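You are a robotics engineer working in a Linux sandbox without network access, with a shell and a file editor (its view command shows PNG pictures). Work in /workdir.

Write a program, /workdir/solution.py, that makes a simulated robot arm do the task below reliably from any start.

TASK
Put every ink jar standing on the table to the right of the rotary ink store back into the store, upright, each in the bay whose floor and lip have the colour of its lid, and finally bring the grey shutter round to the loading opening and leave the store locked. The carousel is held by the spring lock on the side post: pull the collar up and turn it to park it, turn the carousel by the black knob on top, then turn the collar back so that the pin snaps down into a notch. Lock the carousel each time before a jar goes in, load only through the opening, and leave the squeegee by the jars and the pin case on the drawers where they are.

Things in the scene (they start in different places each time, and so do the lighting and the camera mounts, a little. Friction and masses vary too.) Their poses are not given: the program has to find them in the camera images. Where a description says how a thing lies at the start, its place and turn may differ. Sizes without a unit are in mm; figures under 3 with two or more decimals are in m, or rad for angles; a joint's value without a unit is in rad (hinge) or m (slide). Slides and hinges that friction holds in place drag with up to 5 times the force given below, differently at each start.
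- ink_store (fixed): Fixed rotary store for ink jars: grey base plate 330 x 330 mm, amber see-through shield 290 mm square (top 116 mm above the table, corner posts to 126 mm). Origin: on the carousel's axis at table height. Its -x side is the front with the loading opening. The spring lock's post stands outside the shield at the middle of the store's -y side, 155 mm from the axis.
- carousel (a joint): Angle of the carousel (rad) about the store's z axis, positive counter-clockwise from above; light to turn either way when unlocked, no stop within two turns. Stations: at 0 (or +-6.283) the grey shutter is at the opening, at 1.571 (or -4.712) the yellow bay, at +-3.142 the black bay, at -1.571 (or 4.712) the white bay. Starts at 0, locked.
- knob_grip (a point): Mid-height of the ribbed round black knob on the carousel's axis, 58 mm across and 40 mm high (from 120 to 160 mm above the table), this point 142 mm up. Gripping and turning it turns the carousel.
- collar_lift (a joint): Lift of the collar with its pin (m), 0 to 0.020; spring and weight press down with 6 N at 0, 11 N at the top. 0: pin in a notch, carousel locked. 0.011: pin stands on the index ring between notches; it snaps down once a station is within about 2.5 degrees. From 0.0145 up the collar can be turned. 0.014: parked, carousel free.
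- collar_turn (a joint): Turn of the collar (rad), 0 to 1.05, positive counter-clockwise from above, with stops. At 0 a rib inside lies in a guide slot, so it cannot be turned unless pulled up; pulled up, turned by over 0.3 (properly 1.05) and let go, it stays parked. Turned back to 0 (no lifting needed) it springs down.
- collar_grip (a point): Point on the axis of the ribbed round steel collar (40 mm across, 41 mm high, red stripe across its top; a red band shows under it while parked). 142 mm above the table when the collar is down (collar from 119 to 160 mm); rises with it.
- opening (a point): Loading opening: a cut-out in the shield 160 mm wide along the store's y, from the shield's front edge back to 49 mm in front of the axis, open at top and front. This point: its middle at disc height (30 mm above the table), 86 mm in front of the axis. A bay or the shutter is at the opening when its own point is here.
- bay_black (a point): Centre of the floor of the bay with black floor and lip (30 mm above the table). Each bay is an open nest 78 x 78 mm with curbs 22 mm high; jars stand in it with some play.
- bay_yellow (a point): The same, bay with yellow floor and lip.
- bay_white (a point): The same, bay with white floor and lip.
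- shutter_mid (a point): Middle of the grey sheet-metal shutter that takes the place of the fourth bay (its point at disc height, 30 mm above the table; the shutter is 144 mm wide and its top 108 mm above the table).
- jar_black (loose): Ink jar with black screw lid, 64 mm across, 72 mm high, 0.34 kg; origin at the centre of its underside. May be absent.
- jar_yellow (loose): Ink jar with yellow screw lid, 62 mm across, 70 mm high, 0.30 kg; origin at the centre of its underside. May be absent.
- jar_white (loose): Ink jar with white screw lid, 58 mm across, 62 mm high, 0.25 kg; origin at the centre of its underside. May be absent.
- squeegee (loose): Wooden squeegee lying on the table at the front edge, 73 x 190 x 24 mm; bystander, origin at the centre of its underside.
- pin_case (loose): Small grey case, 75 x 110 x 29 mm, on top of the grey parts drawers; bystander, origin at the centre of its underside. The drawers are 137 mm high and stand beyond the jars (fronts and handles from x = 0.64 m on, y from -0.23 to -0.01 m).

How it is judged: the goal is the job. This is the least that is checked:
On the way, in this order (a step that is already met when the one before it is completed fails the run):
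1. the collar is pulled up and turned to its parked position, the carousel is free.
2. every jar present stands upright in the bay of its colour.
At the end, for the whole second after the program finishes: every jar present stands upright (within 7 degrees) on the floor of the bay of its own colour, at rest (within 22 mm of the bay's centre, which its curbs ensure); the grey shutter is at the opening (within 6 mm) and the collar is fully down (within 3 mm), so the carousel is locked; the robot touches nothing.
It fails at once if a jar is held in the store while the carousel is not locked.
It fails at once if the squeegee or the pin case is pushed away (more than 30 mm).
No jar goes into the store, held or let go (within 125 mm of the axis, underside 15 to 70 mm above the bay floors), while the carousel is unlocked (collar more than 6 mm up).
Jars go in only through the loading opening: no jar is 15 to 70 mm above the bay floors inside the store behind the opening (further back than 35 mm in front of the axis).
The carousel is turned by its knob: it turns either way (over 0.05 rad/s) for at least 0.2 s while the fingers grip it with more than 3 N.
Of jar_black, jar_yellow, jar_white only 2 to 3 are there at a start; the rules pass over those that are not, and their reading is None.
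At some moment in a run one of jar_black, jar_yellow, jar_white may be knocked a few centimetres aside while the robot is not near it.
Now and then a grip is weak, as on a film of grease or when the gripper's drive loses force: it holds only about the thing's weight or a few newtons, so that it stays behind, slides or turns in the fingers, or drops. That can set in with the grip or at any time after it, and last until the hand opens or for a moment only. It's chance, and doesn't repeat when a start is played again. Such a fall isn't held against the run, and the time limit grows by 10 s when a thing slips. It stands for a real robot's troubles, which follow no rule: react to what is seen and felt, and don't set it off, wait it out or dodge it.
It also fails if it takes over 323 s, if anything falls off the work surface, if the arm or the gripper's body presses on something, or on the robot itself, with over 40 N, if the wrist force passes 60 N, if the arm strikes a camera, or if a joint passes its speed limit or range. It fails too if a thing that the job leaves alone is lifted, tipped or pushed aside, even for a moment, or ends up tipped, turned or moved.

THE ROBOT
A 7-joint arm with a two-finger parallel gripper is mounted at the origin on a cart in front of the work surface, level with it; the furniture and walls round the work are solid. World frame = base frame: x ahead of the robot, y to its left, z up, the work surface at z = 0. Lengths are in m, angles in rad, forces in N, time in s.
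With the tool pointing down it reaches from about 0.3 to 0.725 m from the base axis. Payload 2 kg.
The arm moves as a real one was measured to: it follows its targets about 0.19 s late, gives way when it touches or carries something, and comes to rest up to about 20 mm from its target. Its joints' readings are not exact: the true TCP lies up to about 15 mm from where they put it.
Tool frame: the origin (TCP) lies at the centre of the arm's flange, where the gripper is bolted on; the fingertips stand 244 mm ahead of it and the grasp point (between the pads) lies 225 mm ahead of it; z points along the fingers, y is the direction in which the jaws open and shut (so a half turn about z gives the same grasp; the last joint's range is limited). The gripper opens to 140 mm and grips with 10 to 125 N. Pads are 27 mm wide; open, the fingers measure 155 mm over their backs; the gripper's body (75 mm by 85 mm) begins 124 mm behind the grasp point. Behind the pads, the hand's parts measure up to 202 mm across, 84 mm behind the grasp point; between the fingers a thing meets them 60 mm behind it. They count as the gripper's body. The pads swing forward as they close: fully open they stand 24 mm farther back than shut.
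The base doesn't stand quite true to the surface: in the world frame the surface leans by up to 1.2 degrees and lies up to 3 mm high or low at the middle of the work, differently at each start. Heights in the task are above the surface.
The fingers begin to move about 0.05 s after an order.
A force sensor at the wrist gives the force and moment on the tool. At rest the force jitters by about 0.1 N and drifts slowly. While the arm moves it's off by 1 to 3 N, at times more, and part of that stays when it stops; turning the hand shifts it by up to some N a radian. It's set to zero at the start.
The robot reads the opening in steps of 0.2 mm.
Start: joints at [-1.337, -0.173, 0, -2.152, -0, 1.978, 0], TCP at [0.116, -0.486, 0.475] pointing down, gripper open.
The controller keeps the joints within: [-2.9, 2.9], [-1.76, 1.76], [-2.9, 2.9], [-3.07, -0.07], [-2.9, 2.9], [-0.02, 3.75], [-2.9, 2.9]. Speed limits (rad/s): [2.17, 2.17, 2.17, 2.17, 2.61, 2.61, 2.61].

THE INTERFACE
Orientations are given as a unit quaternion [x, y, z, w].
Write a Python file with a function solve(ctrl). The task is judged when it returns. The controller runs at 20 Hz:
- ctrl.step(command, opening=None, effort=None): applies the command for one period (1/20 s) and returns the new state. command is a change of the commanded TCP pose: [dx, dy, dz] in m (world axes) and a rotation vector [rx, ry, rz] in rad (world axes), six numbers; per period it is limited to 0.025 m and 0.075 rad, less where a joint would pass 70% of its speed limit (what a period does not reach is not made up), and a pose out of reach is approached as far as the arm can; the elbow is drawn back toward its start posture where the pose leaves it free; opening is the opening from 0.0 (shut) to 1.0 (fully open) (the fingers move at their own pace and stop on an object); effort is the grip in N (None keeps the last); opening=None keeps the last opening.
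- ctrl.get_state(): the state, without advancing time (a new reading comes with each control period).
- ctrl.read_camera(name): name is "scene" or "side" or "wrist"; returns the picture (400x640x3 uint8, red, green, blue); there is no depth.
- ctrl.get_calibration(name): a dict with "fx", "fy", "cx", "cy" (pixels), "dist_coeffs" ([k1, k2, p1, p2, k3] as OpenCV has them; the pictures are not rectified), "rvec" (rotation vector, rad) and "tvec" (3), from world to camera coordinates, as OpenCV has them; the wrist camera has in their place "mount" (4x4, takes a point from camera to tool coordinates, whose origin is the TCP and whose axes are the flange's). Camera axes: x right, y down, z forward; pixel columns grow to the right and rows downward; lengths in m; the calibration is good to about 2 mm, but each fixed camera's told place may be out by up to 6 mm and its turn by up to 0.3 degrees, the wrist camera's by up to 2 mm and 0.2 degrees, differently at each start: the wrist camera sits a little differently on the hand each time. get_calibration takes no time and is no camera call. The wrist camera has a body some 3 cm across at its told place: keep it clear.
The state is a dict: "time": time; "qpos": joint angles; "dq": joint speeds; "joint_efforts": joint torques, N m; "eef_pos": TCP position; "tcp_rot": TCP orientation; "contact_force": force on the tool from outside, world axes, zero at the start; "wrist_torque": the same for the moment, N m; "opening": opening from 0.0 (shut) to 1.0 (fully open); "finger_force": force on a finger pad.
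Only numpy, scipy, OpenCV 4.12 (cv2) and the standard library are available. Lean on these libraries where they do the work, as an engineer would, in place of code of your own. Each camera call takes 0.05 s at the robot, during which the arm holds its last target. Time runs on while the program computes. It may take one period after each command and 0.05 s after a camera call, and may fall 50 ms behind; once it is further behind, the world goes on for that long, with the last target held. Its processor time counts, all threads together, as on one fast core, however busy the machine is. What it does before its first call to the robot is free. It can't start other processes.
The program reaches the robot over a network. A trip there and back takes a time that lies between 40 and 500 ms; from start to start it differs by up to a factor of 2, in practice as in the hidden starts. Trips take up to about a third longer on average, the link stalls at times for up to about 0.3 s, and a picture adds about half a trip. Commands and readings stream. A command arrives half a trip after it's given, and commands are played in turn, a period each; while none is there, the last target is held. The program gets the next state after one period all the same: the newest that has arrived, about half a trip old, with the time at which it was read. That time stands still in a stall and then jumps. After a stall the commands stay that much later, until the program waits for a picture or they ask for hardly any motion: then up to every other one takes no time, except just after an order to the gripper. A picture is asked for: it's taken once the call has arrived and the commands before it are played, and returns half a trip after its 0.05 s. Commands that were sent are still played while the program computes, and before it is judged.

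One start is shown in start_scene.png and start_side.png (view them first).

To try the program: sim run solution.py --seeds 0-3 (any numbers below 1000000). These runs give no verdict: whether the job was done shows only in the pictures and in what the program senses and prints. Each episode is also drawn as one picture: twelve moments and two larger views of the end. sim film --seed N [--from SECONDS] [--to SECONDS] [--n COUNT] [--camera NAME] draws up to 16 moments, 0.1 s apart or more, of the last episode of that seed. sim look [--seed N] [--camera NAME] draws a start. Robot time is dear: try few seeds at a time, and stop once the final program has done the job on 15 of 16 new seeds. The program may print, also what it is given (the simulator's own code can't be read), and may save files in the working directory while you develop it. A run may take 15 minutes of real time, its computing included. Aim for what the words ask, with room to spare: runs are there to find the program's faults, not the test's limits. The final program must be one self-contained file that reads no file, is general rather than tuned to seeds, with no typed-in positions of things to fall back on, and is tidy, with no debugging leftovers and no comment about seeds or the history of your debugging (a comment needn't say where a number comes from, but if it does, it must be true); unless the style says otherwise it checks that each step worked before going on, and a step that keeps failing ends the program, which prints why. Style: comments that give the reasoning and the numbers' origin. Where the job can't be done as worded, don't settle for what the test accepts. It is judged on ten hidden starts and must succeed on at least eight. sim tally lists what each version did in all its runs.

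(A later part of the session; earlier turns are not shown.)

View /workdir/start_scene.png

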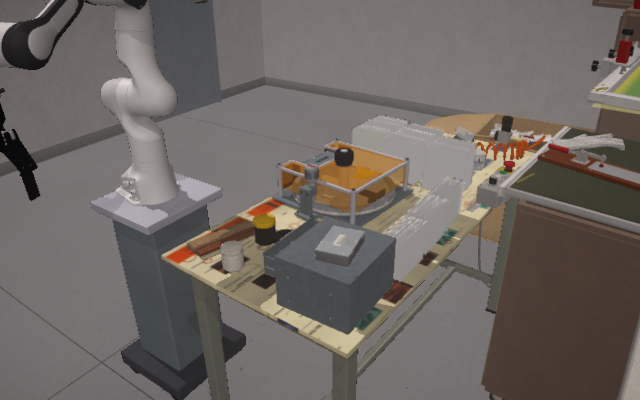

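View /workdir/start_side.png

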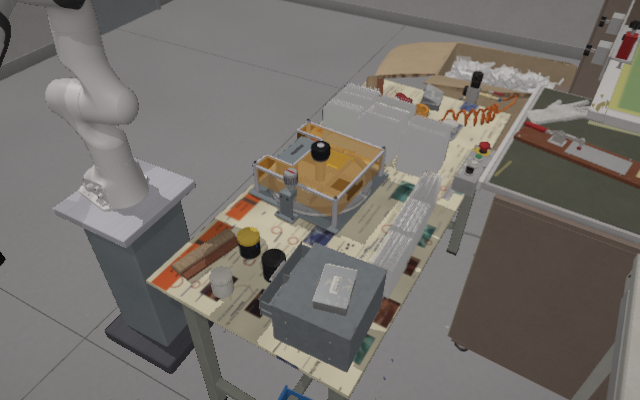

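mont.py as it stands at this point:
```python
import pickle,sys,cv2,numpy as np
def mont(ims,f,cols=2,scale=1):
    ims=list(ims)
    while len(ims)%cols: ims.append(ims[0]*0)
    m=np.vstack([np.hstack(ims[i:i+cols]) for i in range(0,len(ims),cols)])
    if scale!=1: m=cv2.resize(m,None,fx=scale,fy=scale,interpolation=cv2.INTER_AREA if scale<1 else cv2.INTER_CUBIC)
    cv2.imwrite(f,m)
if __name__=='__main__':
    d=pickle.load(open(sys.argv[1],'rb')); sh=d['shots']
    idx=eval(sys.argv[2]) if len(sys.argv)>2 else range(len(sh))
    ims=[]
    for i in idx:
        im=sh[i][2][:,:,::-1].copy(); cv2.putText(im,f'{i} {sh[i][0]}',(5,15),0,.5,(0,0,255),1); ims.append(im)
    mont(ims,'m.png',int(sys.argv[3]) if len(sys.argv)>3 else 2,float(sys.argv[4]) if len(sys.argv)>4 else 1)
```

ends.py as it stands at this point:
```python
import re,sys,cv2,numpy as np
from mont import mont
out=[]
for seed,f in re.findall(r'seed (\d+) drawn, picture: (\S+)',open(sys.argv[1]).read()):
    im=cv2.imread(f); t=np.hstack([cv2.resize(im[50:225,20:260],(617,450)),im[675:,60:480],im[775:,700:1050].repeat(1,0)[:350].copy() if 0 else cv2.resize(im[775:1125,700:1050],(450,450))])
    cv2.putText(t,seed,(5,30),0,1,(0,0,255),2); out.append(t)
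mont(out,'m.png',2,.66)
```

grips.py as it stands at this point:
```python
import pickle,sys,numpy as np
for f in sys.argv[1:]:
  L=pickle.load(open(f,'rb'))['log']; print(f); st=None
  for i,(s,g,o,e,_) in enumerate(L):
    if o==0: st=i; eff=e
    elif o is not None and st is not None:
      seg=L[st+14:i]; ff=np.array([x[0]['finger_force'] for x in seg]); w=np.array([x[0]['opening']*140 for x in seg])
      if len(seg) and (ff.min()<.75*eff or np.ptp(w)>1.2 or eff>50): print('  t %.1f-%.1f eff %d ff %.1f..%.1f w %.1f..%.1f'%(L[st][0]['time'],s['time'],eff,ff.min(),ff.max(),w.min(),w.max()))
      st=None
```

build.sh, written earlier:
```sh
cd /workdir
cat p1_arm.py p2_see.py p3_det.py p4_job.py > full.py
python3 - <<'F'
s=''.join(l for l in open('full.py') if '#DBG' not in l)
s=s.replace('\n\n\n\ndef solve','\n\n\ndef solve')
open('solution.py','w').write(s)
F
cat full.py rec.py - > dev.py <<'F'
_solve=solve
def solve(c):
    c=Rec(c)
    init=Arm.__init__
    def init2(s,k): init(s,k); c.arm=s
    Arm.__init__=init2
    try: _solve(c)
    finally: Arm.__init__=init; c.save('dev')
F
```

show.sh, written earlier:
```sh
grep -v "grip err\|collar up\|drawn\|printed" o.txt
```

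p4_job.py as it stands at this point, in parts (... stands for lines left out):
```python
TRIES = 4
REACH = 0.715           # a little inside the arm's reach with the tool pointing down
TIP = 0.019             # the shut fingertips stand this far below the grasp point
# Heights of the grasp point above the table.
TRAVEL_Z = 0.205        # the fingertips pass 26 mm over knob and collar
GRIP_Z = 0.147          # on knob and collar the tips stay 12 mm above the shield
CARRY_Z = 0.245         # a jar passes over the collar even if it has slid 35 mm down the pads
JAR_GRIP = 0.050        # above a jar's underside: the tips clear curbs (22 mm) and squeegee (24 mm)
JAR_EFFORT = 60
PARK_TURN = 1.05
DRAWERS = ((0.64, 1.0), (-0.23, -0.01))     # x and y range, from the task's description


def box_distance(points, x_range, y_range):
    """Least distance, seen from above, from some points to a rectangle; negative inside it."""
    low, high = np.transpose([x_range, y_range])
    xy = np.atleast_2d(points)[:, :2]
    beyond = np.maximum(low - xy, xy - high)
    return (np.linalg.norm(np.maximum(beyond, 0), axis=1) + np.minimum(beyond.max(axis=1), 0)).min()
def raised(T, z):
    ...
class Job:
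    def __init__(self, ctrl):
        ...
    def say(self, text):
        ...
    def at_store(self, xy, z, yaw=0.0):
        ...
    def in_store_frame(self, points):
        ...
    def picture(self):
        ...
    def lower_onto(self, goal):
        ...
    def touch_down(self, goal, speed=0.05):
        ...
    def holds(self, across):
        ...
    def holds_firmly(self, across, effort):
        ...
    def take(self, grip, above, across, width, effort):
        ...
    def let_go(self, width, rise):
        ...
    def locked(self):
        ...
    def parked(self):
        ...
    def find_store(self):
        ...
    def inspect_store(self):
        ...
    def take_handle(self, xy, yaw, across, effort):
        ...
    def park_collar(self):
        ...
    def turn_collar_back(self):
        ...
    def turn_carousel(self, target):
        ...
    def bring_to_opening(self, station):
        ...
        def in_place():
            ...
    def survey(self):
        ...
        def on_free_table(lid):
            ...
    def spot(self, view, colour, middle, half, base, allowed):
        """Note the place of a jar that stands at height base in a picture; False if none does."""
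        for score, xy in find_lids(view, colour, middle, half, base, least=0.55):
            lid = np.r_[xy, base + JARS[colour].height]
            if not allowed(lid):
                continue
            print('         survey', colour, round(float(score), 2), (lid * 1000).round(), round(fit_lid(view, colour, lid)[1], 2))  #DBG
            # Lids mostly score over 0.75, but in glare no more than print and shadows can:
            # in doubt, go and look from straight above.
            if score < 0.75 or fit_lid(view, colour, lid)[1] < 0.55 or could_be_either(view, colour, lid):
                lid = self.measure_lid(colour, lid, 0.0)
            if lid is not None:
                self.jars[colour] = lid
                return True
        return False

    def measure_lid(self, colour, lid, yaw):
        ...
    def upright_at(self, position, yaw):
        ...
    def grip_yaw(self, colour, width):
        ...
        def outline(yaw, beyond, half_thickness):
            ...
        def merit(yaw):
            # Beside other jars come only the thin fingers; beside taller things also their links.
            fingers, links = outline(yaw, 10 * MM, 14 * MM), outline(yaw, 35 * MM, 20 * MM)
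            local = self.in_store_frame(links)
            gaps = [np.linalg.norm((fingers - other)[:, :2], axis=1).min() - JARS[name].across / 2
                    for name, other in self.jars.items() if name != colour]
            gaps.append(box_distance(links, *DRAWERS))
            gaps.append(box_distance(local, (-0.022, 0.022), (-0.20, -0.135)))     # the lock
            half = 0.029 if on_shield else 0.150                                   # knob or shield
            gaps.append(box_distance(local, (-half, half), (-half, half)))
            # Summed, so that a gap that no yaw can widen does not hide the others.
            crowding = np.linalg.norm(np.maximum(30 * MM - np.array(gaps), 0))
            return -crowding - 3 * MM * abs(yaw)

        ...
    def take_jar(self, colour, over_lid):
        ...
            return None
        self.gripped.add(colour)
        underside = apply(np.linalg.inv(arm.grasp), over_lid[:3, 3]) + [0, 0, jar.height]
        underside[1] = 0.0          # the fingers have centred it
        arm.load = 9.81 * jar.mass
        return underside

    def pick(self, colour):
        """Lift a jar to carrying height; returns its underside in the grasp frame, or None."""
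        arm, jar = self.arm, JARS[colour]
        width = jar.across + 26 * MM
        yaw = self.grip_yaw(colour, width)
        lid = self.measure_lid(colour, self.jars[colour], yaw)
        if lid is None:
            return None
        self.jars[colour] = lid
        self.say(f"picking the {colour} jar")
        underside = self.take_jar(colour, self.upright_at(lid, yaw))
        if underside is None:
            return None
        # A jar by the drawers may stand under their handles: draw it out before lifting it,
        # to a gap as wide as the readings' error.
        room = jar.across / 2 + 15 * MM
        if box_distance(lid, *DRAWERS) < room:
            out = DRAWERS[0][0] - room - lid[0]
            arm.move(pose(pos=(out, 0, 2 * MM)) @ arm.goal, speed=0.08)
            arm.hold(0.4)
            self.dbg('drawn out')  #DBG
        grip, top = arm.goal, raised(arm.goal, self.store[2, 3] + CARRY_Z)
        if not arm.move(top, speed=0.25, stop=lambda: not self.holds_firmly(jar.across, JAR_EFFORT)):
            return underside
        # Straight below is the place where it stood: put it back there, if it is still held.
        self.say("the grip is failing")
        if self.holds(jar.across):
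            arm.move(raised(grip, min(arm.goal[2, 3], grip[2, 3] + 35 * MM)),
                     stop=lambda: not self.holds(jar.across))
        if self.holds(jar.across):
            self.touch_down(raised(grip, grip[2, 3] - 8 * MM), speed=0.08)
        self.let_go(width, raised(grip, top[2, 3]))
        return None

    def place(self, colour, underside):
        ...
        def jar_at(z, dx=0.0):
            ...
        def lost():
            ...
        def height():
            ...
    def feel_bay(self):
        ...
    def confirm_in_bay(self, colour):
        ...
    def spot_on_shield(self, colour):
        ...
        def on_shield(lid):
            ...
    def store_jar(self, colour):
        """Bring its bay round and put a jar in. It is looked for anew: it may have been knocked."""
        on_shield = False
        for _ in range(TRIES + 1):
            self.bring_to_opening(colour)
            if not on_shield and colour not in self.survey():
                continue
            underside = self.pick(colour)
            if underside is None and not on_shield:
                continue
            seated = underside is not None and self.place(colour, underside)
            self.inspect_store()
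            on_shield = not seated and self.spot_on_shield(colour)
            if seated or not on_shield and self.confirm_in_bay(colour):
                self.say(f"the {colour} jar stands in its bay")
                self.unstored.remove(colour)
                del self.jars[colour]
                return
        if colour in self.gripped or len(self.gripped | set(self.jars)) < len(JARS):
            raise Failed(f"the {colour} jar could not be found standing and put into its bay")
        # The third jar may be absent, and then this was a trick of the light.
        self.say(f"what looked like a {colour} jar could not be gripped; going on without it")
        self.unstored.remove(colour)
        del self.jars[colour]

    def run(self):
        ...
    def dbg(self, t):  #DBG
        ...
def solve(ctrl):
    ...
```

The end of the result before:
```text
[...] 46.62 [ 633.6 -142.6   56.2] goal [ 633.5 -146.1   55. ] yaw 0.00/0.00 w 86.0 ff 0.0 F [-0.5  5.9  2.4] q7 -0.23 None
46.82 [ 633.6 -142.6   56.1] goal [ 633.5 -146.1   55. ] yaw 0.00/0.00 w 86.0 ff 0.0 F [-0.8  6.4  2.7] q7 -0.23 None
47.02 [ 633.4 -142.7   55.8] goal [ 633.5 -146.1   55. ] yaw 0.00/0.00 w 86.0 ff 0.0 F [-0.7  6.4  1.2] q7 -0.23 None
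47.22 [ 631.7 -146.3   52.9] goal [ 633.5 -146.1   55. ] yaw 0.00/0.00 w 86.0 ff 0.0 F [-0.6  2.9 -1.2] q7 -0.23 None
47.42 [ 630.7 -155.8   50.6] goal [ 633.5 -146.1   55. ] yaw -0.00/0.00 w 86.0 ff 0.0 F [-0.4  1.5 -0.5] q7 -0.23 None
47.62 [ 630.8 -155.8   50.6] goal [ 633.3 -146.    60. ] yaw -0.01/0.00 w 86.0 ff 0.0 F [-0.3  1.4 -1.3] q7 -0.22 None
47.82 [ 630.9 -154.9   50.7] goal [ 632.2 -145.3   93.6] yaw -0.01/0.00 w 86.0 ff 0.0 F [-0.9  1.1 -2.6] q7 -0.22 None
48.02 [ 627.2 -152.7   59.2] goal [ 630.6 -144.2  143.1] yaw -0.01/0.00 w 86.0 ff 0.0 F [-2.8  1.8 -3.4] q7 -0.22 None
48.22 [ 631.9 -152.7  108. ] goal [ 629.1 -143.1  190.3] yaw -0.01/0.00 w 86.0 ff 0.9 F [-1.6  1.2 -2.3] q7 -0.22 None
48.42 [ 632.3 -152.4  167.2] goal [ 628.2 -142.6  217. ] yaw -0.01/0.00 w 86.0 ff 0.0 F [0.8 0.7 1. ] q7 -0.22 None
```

```bash
cd /workdir && python3 - <<'F'
import pickle
d=pickle.load(open('d/dev_7892.pkl','rb'))
print([(i,s[0],s[1]) for i,s in enumerate(d['shots'])])
F
python3 mont.py d/dev_7892.pkl "[8,9]" 1 1.8; sim film --seed 1009 --from 44 --to 48 --n 4 --camera wrist;  sim film --seed 1009 --from 44 --to 48 --n 4 --camera side
```

View /workdir/m.png

```text
[(0, '0.1 ', 'side'), (1, '0.3 ', 'scene'), (2, '5.2 ', 'wrist'), (3, '7.7 ', 'wrist'), (4, '10.4 ', 'wrist'), (5, '19.6 ', 'wrist'), (6, '28.1 ', 'wrist'), (7, '37.3 ', 'wrist'), (8, '39.7 ', 'wrist'), (9, '41.7 ', 'wrist'), (10, '51.4 ', 'wrist'), (11, '53.7 ', 'wrist'), (12, '64.3 ', 'wrist'), (13, '66.2 ', 'wrist'), (14, '76.5 ', 'wrist'), (15, '78.4 ', 'wrist'), (16, '88.4 ', 'wrist'), (17, '90.2 ', 'wrist')]
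picture: /workdir/pics/part_22_1009.png
picture: /workdir/pics/part_23_1009.png
```

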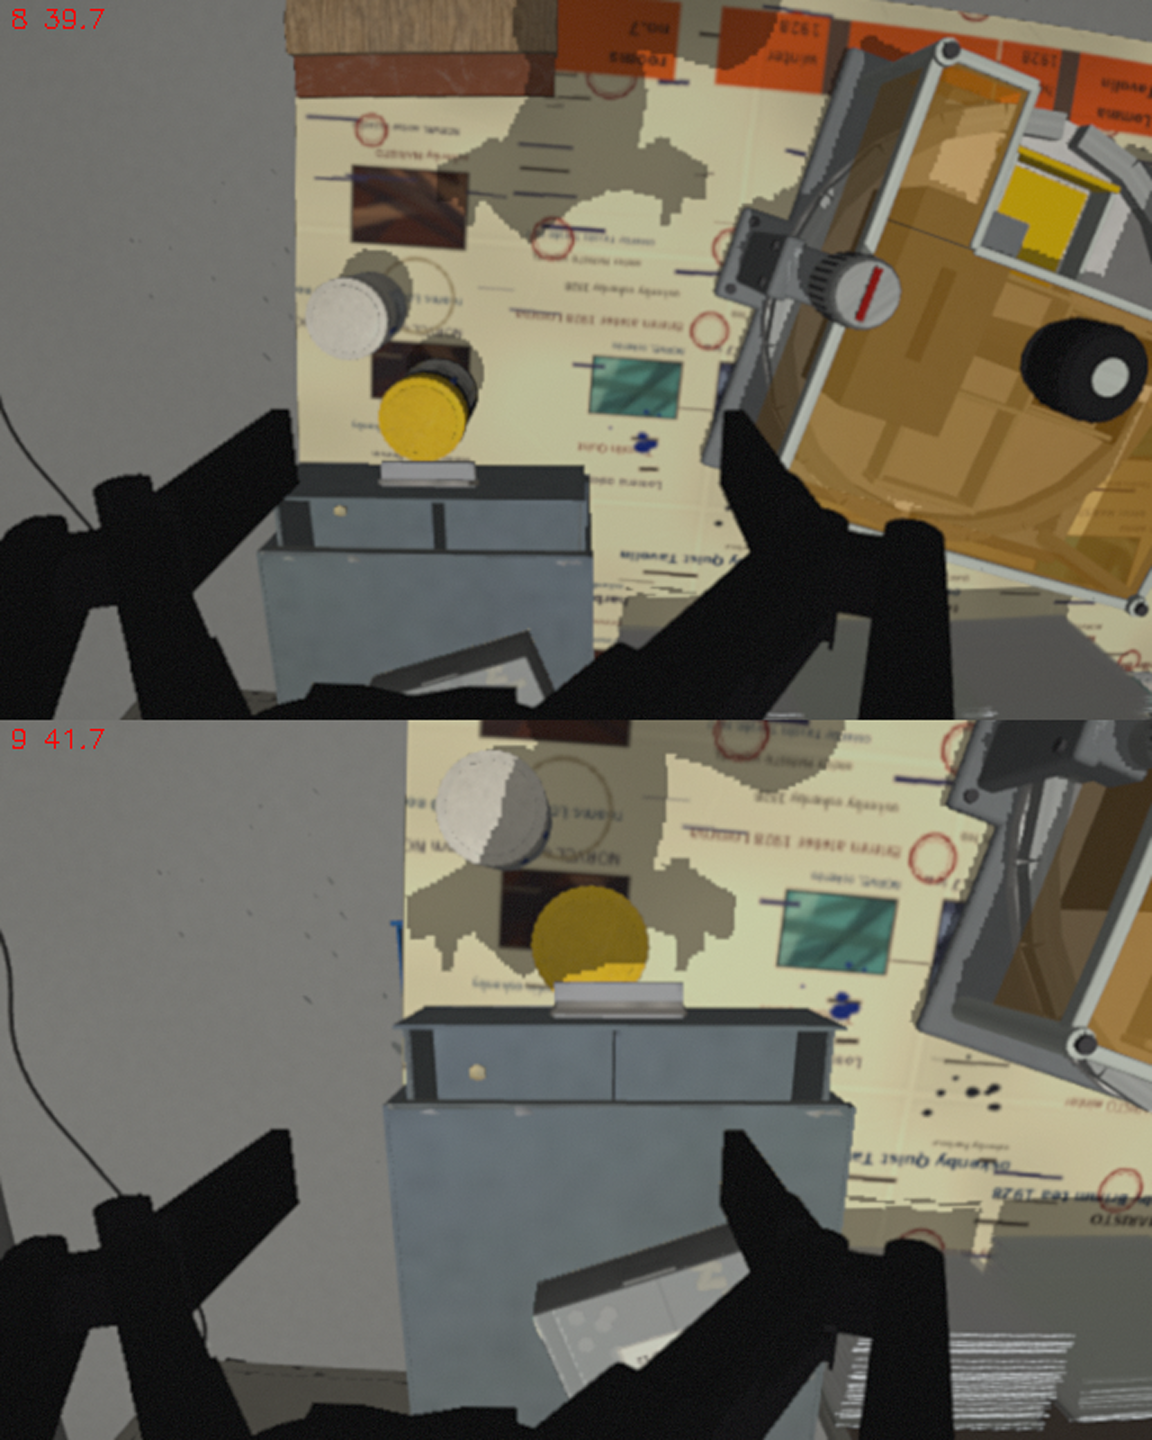

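```bash
cd /workdir && python3 - <<'F'
import pickle
print(pickle.load(open('d/dev_7892.pkl','rb'))['cal']['wrist']['mount'])
s=open('p4_job.py').read()
a=s.index("        # A jar by the drawers may stand under"); b=s.index("        grip, top = arm.goal, raised(arm.goal, self.store[2, 3] + CARRY_Z)")
s=s[:a]+s[b:]
s=s.replace("""            # Summed, so that a gap that no yaw can widen does not hide the others.
            crowding = np.linalg.norm(np.maximum(30 * MM - np.array(gaps), 0))
            return -crowding - 3 * MM * abs(yaw)
""","""            return min(30 * MM, *gaps) - 3 * MM * abs(yaw)
""")
s=s.replace('''    def pick(self, colour):
''','''    def draw_out(self, colour, over_lid):
        """Slide a jar along the table, out from under the drawers' handles."""
        arm, jar, lid = self.arm, JARS[colour], self.jars[colour]
        others = [other for name, other in self.jars.items() if name != colour]
        # Twice the gap that counts as too near; sideways only toward the drawers' middle, away
        # from the table's edge and the store, and only to make room beside another jar.
        x = DRAWERS[0][0] - jar.across / 2 - 2 * DRAWER_GAP
        inward = np.sign(np.mean(DRAWERS[1]) - lid[1])
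        spots = [np.array([x, lid[1] + inward * dy, lid[2]]) for dy in (0, 15 * MM, 30 * MM)]
        spot = max(spots, key=lambda p: min([0.08] + [np.linalg.norm(p - o) for o in others]))
        # Leaning back by 15 degrees takes the links, 60 mm up the fingers, 16 mm farther away.
        lean = Rot.from_euler("y", 15, degrees=True)
        grip = over_lid @ pose(lean, (0, 0, jar.height - JAR_GRIP))
        width, top = jar.across + 26 * MM, arm.goal[2, 3]
        self.say(f"drawing the {colour} jar away from the drawers")
        if self.take(grip, raised(grip, top), jar.across, width, JAR_EFFORT):
            arm.move(pose(pos=spot - lid) @ grip, speed=0.08)
            arm.hold(0.5)
            self.dbg('drawn out')  #DBG
            self.let_go(width, raised(arm.goal, top))

    def pick(self, colour):
''')
s=s.replace('''        self.jars[colour] = lid
        self.say(f"picking''','''        self.jars[colour] = lid
        if box_distance(lid, *DRAWERS) < jar.across / 2 + DRAWER_GAP:
            self.draw_out(colour, self.upright_at(lid, yaw))
            return None
        self.say(f"picking''')
s=s.replace('''from the task's description
''','''from the task's description
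DRAWER_GAP = 0.010      # a jar read nearer to them than this may catch under a handle when lifted
''')
s=s.replace("for _ in range(TRIES + 1):\n            self.bring","for _ in range(TRIES + 2):\n            self.bring")
open('p4_job.py','w').write(s)
F
sh build.sh; sim run dev.py --seeds 1009 > o.txt; cat o.txt; sim tally | tail -2
```

```text
[[-6.18051885e-04  9.70682688e-01  2.40363760e-01 -8.02057319e-02]
 [-9.99999787e-01 -5.50004200e-04 -3.50186729e-04 -2.45457180e-02]
 [-2.07719117e-04 -2.40363926e-01  9.70682822e-01  1.93362833e-02]
 [ 0.00000000e+00  0.00000000e+00  0.00000000e+00  1.00000000e+00]]
seed 1009: ran (149.93 s, 1.03 s of it while the program computed)
  peaks (forces smoothed over 0.04 s; joint_speed as a share of its limit): {'wrist_N': 16.3, 'joint_speed': 0.64}
  printed:
       5.0 s  collar up -1 mm and turned -0.00, carousel at 0.5 degrees
             survey yellow 0.95 [ 630. -146.   83.] 0.76
             survey white 0.9 [ 564. -196.   75.] 0.93
      10.2 s  collar up -0 mm and turned -0.00, carousel at 0.2 degrees
             grip err [ 0.9 -0.9  0.8 -2.  -2.1  2.2] F [1.4 1.3 0.1] w 37.8 ff 40.4
      19.5 s  collar up 14 mm and turned 1.05, carousel at 0.3 degrees
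             grip err [-0.1 -0.2  1.  -2.1 -0.3  0.2] F [0.9 0.7 0.7] w 56.3 ff 36.2
      28.0 s  collar up 14 mm and turned 1.06, carousel at 89.1 degrees
             grip err [ 0.1  1.8  0.9  2.8 -1.5 -0.8] F [-0.8  2.   1.9] w 39.0 ff 23.1
      37.3 s  collar up -1 mm and turned -0.00, carousel at 89.0 degrees
             survey yellow 0.96 [ 630. -148.   83.] 0.83
             survey white 0.9 [ 562. -196.   75.] 0.93
             close yellow [ 632.811 -145.871   75.655] 0.8194444444444444
      41.8 s  drawing the yellow jar away from the drawers
             grip err [ 0.3  0.2  1.2 -0.4 -2.7 -1.1] F [0.4 1.7 0.5] w 57.7 ff 63.7
             drawn out err [-0.5 -2.6  0.7 -2.5  0.3  6.7] F [ 0.6  1.4 -0.1] w 57.7 ff 63.6
             survey yellow 0.97 [ 586. -130.   83.] 0.9
             survey white 0.89 [ 562. -206.   75.] 0.83
             close yellow [ 589.535 -125.263   75.444] 1.0
      53.8 s  picking the yellow jar
             grip err [ 0.7 -0.4  1.   0.7 -2.2  2.6] F [-0.3  1.3  1.1] w 57.7 ff 62.4
             down err [ 0.7 -0.1  7.9  2.2 -7.2  2.4] F [0.3 0.7 0.2] w 57.7 ff 62.2
             jar bottom [-86.797   0.518  28.885]
      70.0 s  collar up -1 mm and turned -0.00, carousel at 89.1 degrees
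      70.0 s  the yellow jar stands in its bay
             grip err [-0.4  1.6 -0.8  1.2 -0.6  2.1] F [ 1.7  1.9 -3.1] w 37.8 ff 40.4
      79.3 s  collar up 13 mm and turned 1.05, carousel at 89.1 degrees
             grip err [-2.7  1.   0.   1.4  7.  -0.9] F [ 0.3  1.  -2.2] w 56.1 ff 38.0
      91.8 s  collar up 13 mm and turned 1.05, carousel at 269.8 degrees
             grip err [-0.8  1.7  1.   4.7  1.3 -2.2] F [-1.1  1.5  0.7] w 39.0 ff 23.3
     101.5 s  collar up -1 mm and turned -0.01, carousel at 269.8 degrees
             survey white 0.88 [ 562. -206.   75.] 0.9
             close white [ 562.499 -206.524   69.29 ] 0.9444444444444444
     106.0 s  picking the white jar
             grip err [ 0.2 -0.5  1.3 -0.1 -0.8 -1. ] F [0.  0.9 1.6] w 53.1 ff 62.7
             down err [ 0.7 -1.3 12.7  0.5 -6.5  0.4] F [-0.9  0.1  3.5] w 52.7 ff 67.8
             jar bottom [-86.262  -0.704  35.269]
     121.1 s  collar up -1 mm and turned -0.00, carousel at 269.9 degrees
     121.1 s  the white jar stands in its bay
             grip err [ 0.8 -0.3  1.1  0.3 -2.3 -0.5] F [1.6 0.8 1.1] w 37.6 ff 40.9
     131.7 s  collar up 14 mm and turned 1.05, carousel at 269.8 degrees
             grip err [ 0.1 -0.7  0.1  0.4  1.2  0.5] F [ 1.5  0.7 -1.6] w 56.3 ff 36.5
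     140.1 s  collar up 13 mm and turned 1.04, carousel at 359.6 degrees
             grip err [-0.1  1.5  1.9  2.5 -0.6 -1.5] F [-0.5  2.5  1.3] w 39.0 ff 22.2
     148.3 s  collar up -0 mm and turned -0.01, carousel at 359.6 degrees
     148.3 s  2 jars stored, shutter at the opening, store locked
    saved d/dev_7892.pkl
seed 1009 drawn, picture: /workdir/pics/film_54_1009.png
1 run
version 19, dev.py: 1 runs, on seeds 1009; peak wrist force 16 N, highest fall 0 mm, largest shift of a thing to be left alone 0 mm
The program as it stands hasn't run.
```

```bash
cd /workdir && grep -c DBG solution.py; awk 'length>105' solution.py; grep -n -i "seed\|debug\|open(" solution.py; wc -l solution.py; sim run solution.py --seeds 2000-2007 > v3.txt; grep -v "collar up\|printed" v3.txt; python3 ends.py v3.txt; sim tally | tail -2
```

```text
0
    return colour != "yellow" and DARK < np.median(view.top_view(lid, 18 * MM, 3 * MM)[0][..., 1]) < BRIGHT
            if score < 0.75 or fit_lid(view, colour, lid)[1] < 0.55 or could_be_either(view, colour, lid):
1041 solution.py
seed 2000: ran (168.51 s, 0.58 s of it while the program computed)
  peaks (forces smoothed over 0.04 s; joint_speed as a share of its limit): {'wrist_N': 16.28, 'joint_speed': 0.65}
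      41.5 s  picking the yellow jar
      56.2 s  the yellow jar stands in its bay
      93.6 s  drawing the white jar away from the drawers
     105.3 s  picking the white jar
     109.8 s  the grip is failing
     115.7 s  picking the white jar
     119.5 s  the grip is failing
     125.5 s  picking the white jar
     140.5 s  the white jar stands in its bay
     166.9 s  2 jars stored, shutter at the opening, store locked
seed 2001: ran (189.99 s, 0.89 s of it while the program computed)
  peaks (forces smoothed over 0.04 s; joint_speed as a share of its limit): {'wrist_N': 16.82, 'joint_speed': 0.5}
      45.0 s  picking the yellow jar
      60.6 s  the yellow jar stands in its bay
      94.5 s  picking the black jar
     110.5 s  the black jar stands in its bay
     144.2 s  picking the white jar
     158.8 s  the white jar stands in its bay
     188.3 s  3 jars stored, shutter at the opening, store locked
seed 2002: ran (134.29 s, 0.78 s of it while the program computed)
  peaks (forces smoothed over 0.04 s; joint_speed as a share of its limit): {'wrist_N': 16.69, 'joint_speed': 0.51}
      44.6 s  picking the black jar
      59.8 s  the black jar stands in its bay
      92.0 s  picking the white jar
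     107.1 s  the white jar stands in its bay
     132.8 s  2 jars stored, shutter at the opening, store locked
seed 2003: ran (159.52 s, 0.35 s of it while the program computed)
  peaks (forces smoothed over 0.04 s; joint_speed as a share of its limit): {'wrist_N': 17.09, 'joint_speed': 0.51}
      51.9 s  picking the yellow jar
      68.6 s  the yellow jar stands in its bay
     106.9 s  picking the black jar
     123.6 s  the black jar stands in its bay
     157.7 s  2 jars stored, shutter at the opening, store locked
seed 2004: ran (191.28 s, 0.48 s of it while the program computed)
  peaks (forces smoothed over 0.04 s; joint_speed as a share of its limit): {'wrist_N': 17.51, 'joint_speed': 0.51}
      44.1 s  picking the yellow jar
      58.6 s  the yellow jar stands in its bay
      90.5 s  picking the black jar
      95.2 s  the grip is failing
     101.7 s  picking the black jar
     118.2 s  the black jar stands in its bay
     149.5 s  picking the white jar
     164.0 s  the white jar stands in its bay
     189.8 s  3 jars stored, shutter at the opening, store locked
seed 2005: ran (181.89 s, 1.13 s of it while the program computed)
  peaks (forces smoothed over 0.04 s; joint_speed as a share of its limit): {'wrist_N': 16.69, 'joint_speed': 0.5}
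      43.2 s  picking the yellow jar
      58.3 s  the yellow jar stands in its bay
      89.7 s  picking the black jar
     106.3 s  the black jar stands in its bay
     137.7 s  picking the white jar
     152.5 s  the white jar stands in its bay
     180.3 s  3 jars stored, shutter at the opening, store locked
seed 2006: ran (150.33 s, 0.89 s of it while the program computed)
  peaks (forces smoothed over 0.04 s; joint_speed as a share of its limit): {'wrist_N': 16.7, 'joint_speed': 0.5}
      42.6 s  picking the yellow jar
      47.1 s  the grip is failing
      55.5 s  picking the yellow jar
      70.5 s  the yellow jar stands in its bay
     106.7 s  picking the white jar
     121.2 s  the white jar stands in its bay
     148.8 s  2 jars stored, shutter at the opening, store locked
seed 2007: ran (188.8 s, 1.21 s of it while the program computed)
  peaks (forces smoothed over 0.04 s; joint_speed as a share of its limit): {'wrist_N': 16.04, 'joint_speed': 0.51}
      45.1 s  picking the yellow jar
      60.0 s  the yellow jar stands in its bay
      94.7 s  picking the black jar
     109.4 s  the black jar stands in its bay
     143.1 s  picking the white jar
     159.3 s  the white jar stands in its bay
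     187.1 s  3 jars stored, shutter at the opening, store locked
seed 2000 drawn, picture: /workdir/pics/film_62_2000.png
seed 2001 drawn, picture: /workdir/pics/film_62_2001.png
seed 2002 drawn, picture: /workdir/pics/film_62_2002.png
seed 2003 drawn, picture: /workdir/pics/film_62_2003.png
seed 2004 drawn, picture: /workdir/pics/film_62_2004.png
seed 2005 drawn, picture: /workdir/pics/film_62_2005.png
seed 2006 drawn, picture: /workdir/pics/film_62_2006.png
seed 2007 drawn, picture: /workdir/pics/film_62_2007.png
8 run
version 19, dev.py: 1 runs, on seeds 1009; peak wrist force 16 N, highest fall 0 mm, largest shift of a thing to be left alone 0 mm
version 20, solution.py as it stands: 8 runs, on seeds 2000-2007; peak wrist force 18 N, highest fall 0 mm, largest shift of a thing to be left alone 2 mm
```

View /workdir/m.png

```bash
cd /workdir && sim film --seed 2000 --from 105 --to 126 --n 12 --camera side; grep -B3 -A3 "jars stored" v3.txt | grep "collar up\|^seed" | awk 'NR<40'
```

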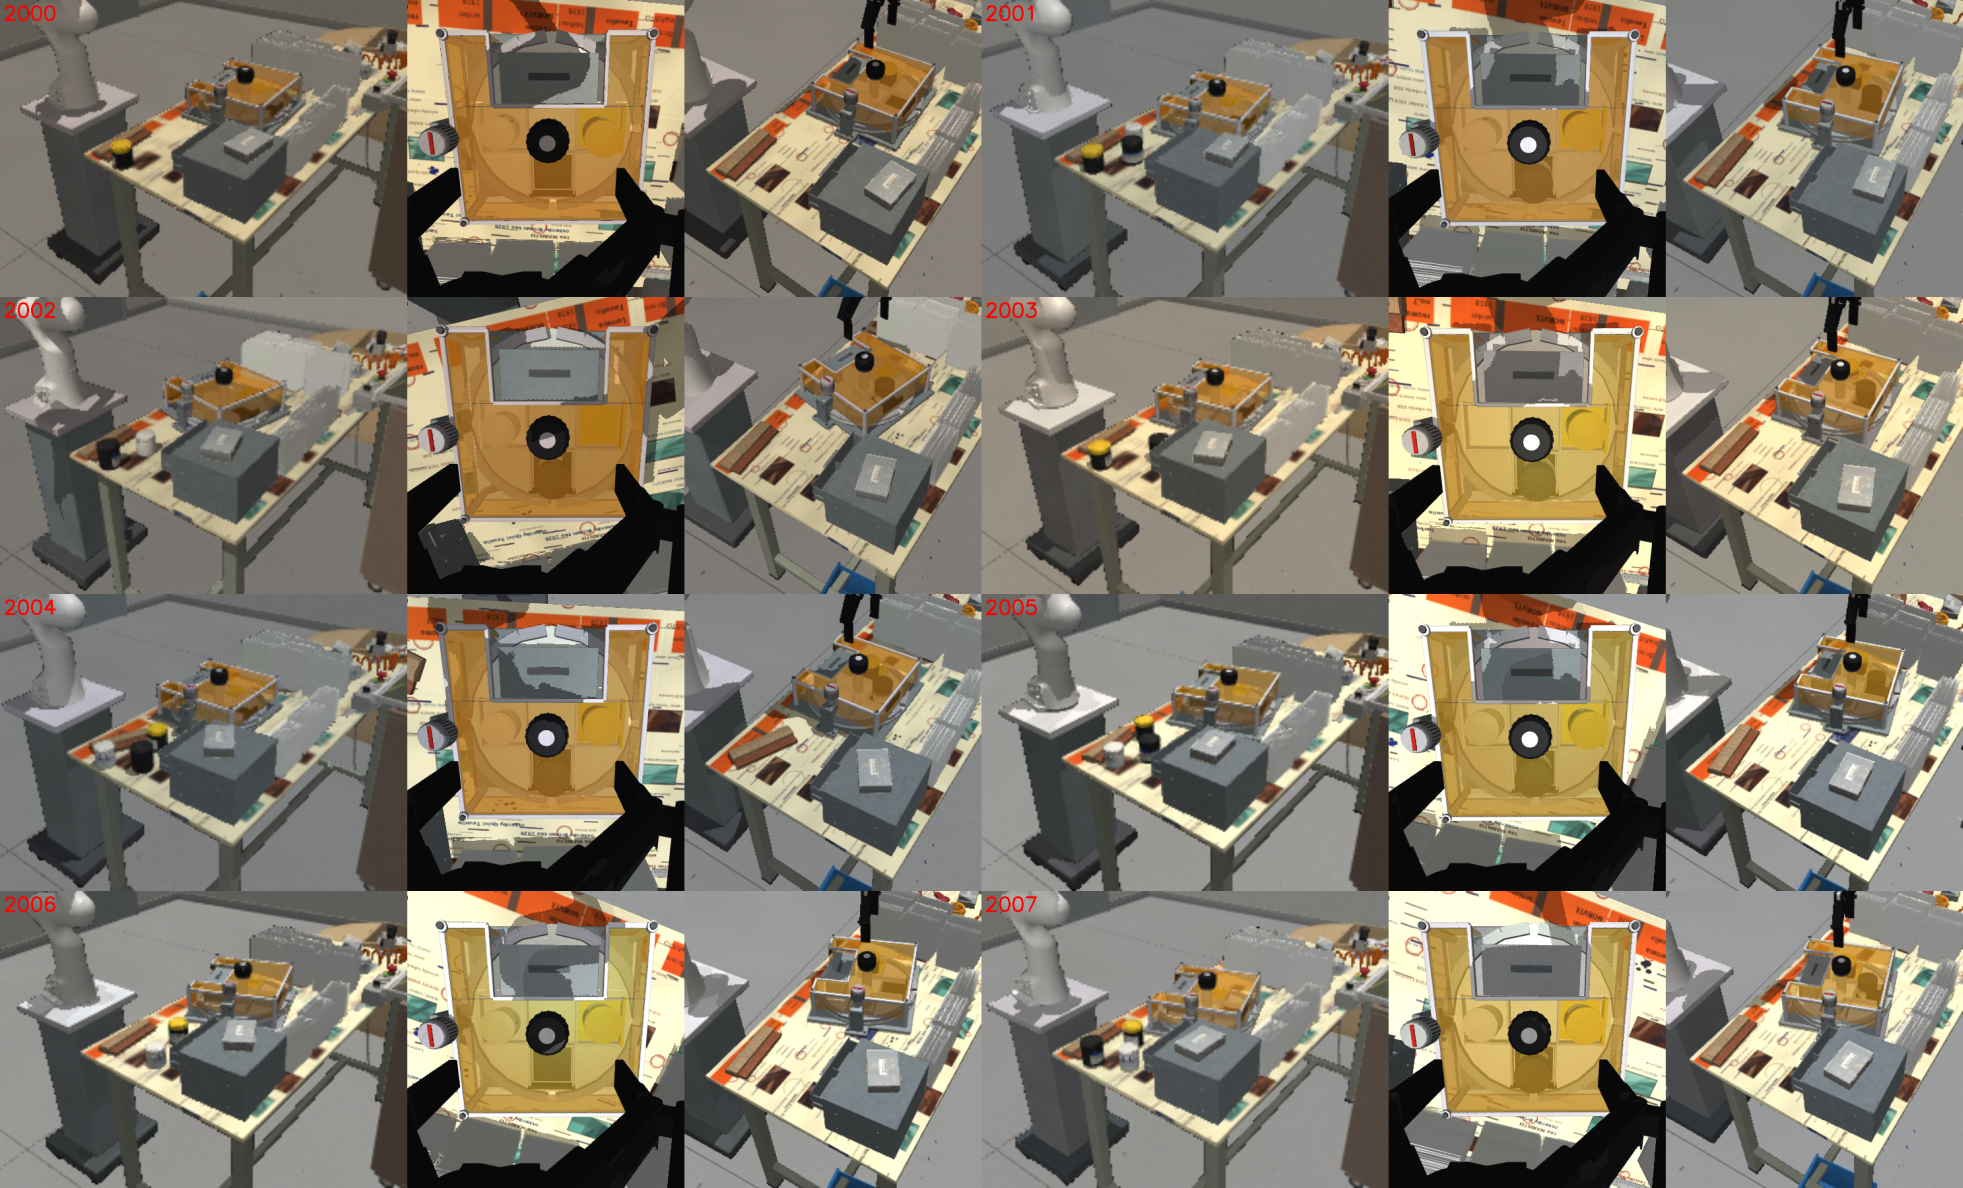

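```text
picture: /workdir/pics/part_24_2000.png
     150.1 s  collar up 14 mm and turned 1.05, carousel at 269.1 degrees
     158.7 s  collar up 14 mm and turned 1.05, carousel at 360.0 degrees
     166.9 s  collar up -1 mm and turned -0.01, carousel at 359.9 degrees
seed 2001: ran (189.99 s, 0.89 s of it while the program computed)
     169.0 s  collar up 13 mm and turned 1.05, carousel at 269.4 degrees
     179.5 s  collar up 13 mm and turned 1.05, carousel at 359.4 degrees
     188.3 s  collar up -1 mm and turned -0.01, carousel at 359.4 degrees
seed 2002: ran (134.29 s, 0.78 s of it while the program computed)
     116.6 s  collar up 13 mm and turned 1.05, carousel at 269.7 degrees
     125.0 s  collar up 13 mm and turned 1.05, carousel at 359.6 degrees
     132.8 s  collar up -1 mm and turned -0.00, carousel at 359.7 degrees
seed 2003: ran (159.52 s, 0.35 s of it while the program computed)
     133.8 s  collar up 13 mm and turned 1.05, carousel at 179.3 degrees
     146.3 s  collar up 14 mm and turned 1.05, carousel at 359.3 degrees
     157.7 s  collar up -1 mm and turned -0.01, carousel at 359.4 degrees
seed 2004: ran (191.28 s, 0.48 s of it while the program computed)
     173.4 s  collar up 13 mm and turned 1.05, carousel at 269.8 degrees
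     181.9 s  collar up 13 mm and turned 1.05, carousel at 358.9 degrees
     189.8 s  collar up -1 mm and turned -0.00, carousel at 359.8 degrees
seed 2005: ran (181.89 s, 1.13 s of it while the program computed)
     162.1 s  collar up 14 mm and turned 1.05, carousel at 269.9 degrees
     170.6 s  collar up 13 mm and turned 1.05, carousel at 359.9 degrees
     180.3 s  collar up -1 mm and turned -0.00, carousel at 359.9 degrees
seed 2006: ran (150.33 s, 0.89 s of it while the program computed)
     130.5 s  collar up 13 mm and turned 1.05, carousel at 269.4 degrees
     140.4 s  collar up 13 mm and turned 1.05, carousel at 359.7 degrees
     148.8 s  collar up -1 mm and turned -0.01, carousel at 359.6 degrees
seed 2007: ran (188.8 s, 1.21 s of it while the program computed)
     169.7 s  collar up 13 mm and turned 1.05, carousel at 270.0 degrees
     178.5 s  collar up 13 mm and turned 1.05, carousel at 359.4 degrees
     187.1 s  collar up -1 mm and turned -0.00, carousel at 359.5 degrees
seed 2000 drawn, picture: /workdir/pics/film_62_2000.png
seed 2001 drawn, picture: /workdir/pics/film_62_2001.png
seed 2002 drawn, picture: /workdir/pics/film_62_2002.png
```

View /workdir/pics/part_24_2000.png

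```bash
cd /workdir && sim film --seed 2000 --from 105 --to 130 --n 16 --camera wrist
```

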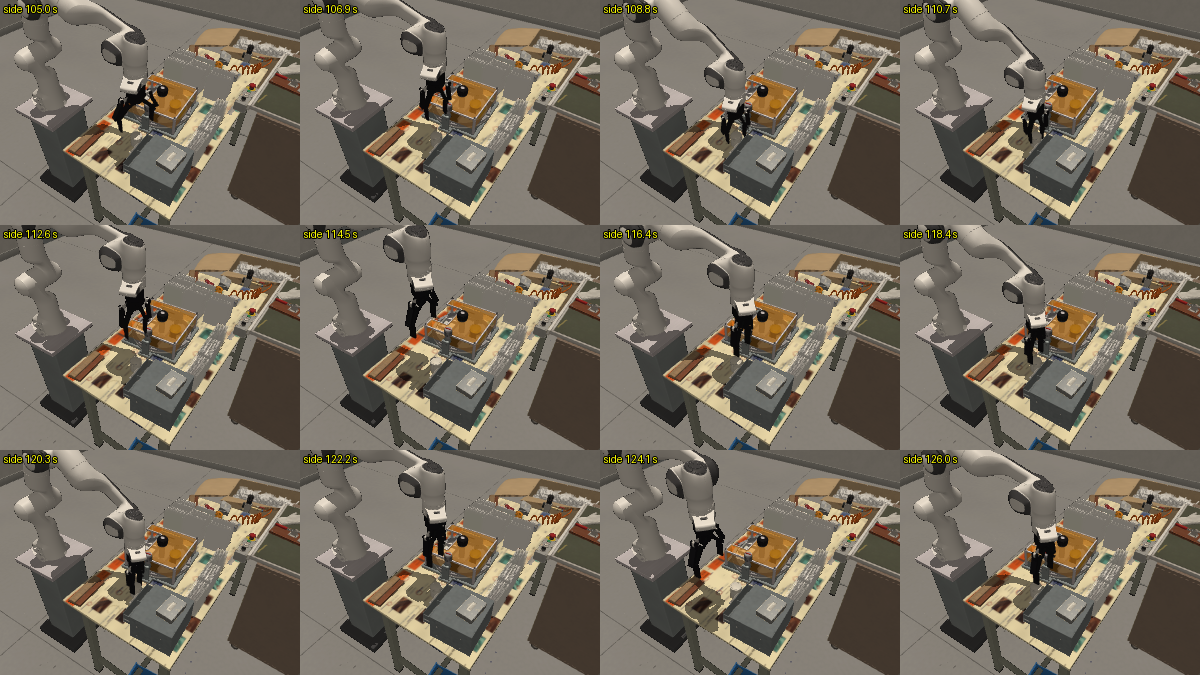

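```text
picture: /workdir/pics/part_25_2000.png
```

```bash
cd /workdir && sim run dev.py --seeds 2000 > o.txt; sh show.sh; python3 grips.py $(ls -t d/dev* | head -1)
```

View /workdir/pics/part_25_2000.png

```text
seed 2000: ran (148.83 s, 0.86 s of it while the program computed)
  peaks (forces smoothed over 0.04 s; joint_speed as a share of its limit): {'wrist_N': 17.46, 'joint_speed': 0.65}
             survey yellow 0.94 [ 452. -213.   82.] 0.76
             survey white 0.88 [634. -15.  74.] 0.82
             survey yellow 0.95 [ 450. -215.   82.] 0.99
             survey white 0.87 [634. -17.  74.] 0.9
             close yellow [ 453.228 -209.969   89.846] 0.9305555555555556
      41.2 s  picking the yellow jar
             down err [ 0.7 -1.4 10.3 -0.  -5.6 -2.2] F [-0.2 -0.9  3.3] w 57.5 ff 62.9
             jar bottom [-86.851  -1.544  31.432]
      56.7 s  the yellow jar stands in its bay
             survey white 0.64 [634. -19.  74.] 0.69
             close white [633.852 -11.933  79.417] 0.7777777777777778
             close white [634.088 -11.613  79.078] 0.8194444444444444
      94.1 s  drawing the white jar away from the drawers
             survey white 0.86 [590. -19.  74.] 0.79
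             close white [589.867 -17.125  78.559] 0.9583333333333334
     104.8 s  picking the white jar
             down err [ 0.3 -0.5  8.9  3.8 -3.9 -3.3] F [ 0.2 -0.7  2. ] w 53.1 ff 62.9
             jar bottom [-87.389  -0.404  30.113]
     118.7 s  the white jar stands in its bay
     147.0 s  2 jars stored, shutter at the opening, store locked
    saved d/dev_79bb.pkl
1 run
d/dev_79bb.pkl
  t 45.3-54.2 eff 60 ff 62.3..63.2 w 57.5..57.5
  t 97.8-99.6 eff 60 ff 62.5..62.6 w 53.1..53.1
  t 108.1-116.1 eff 60 ff 62.6..64.2 w 53.1..53.1
```

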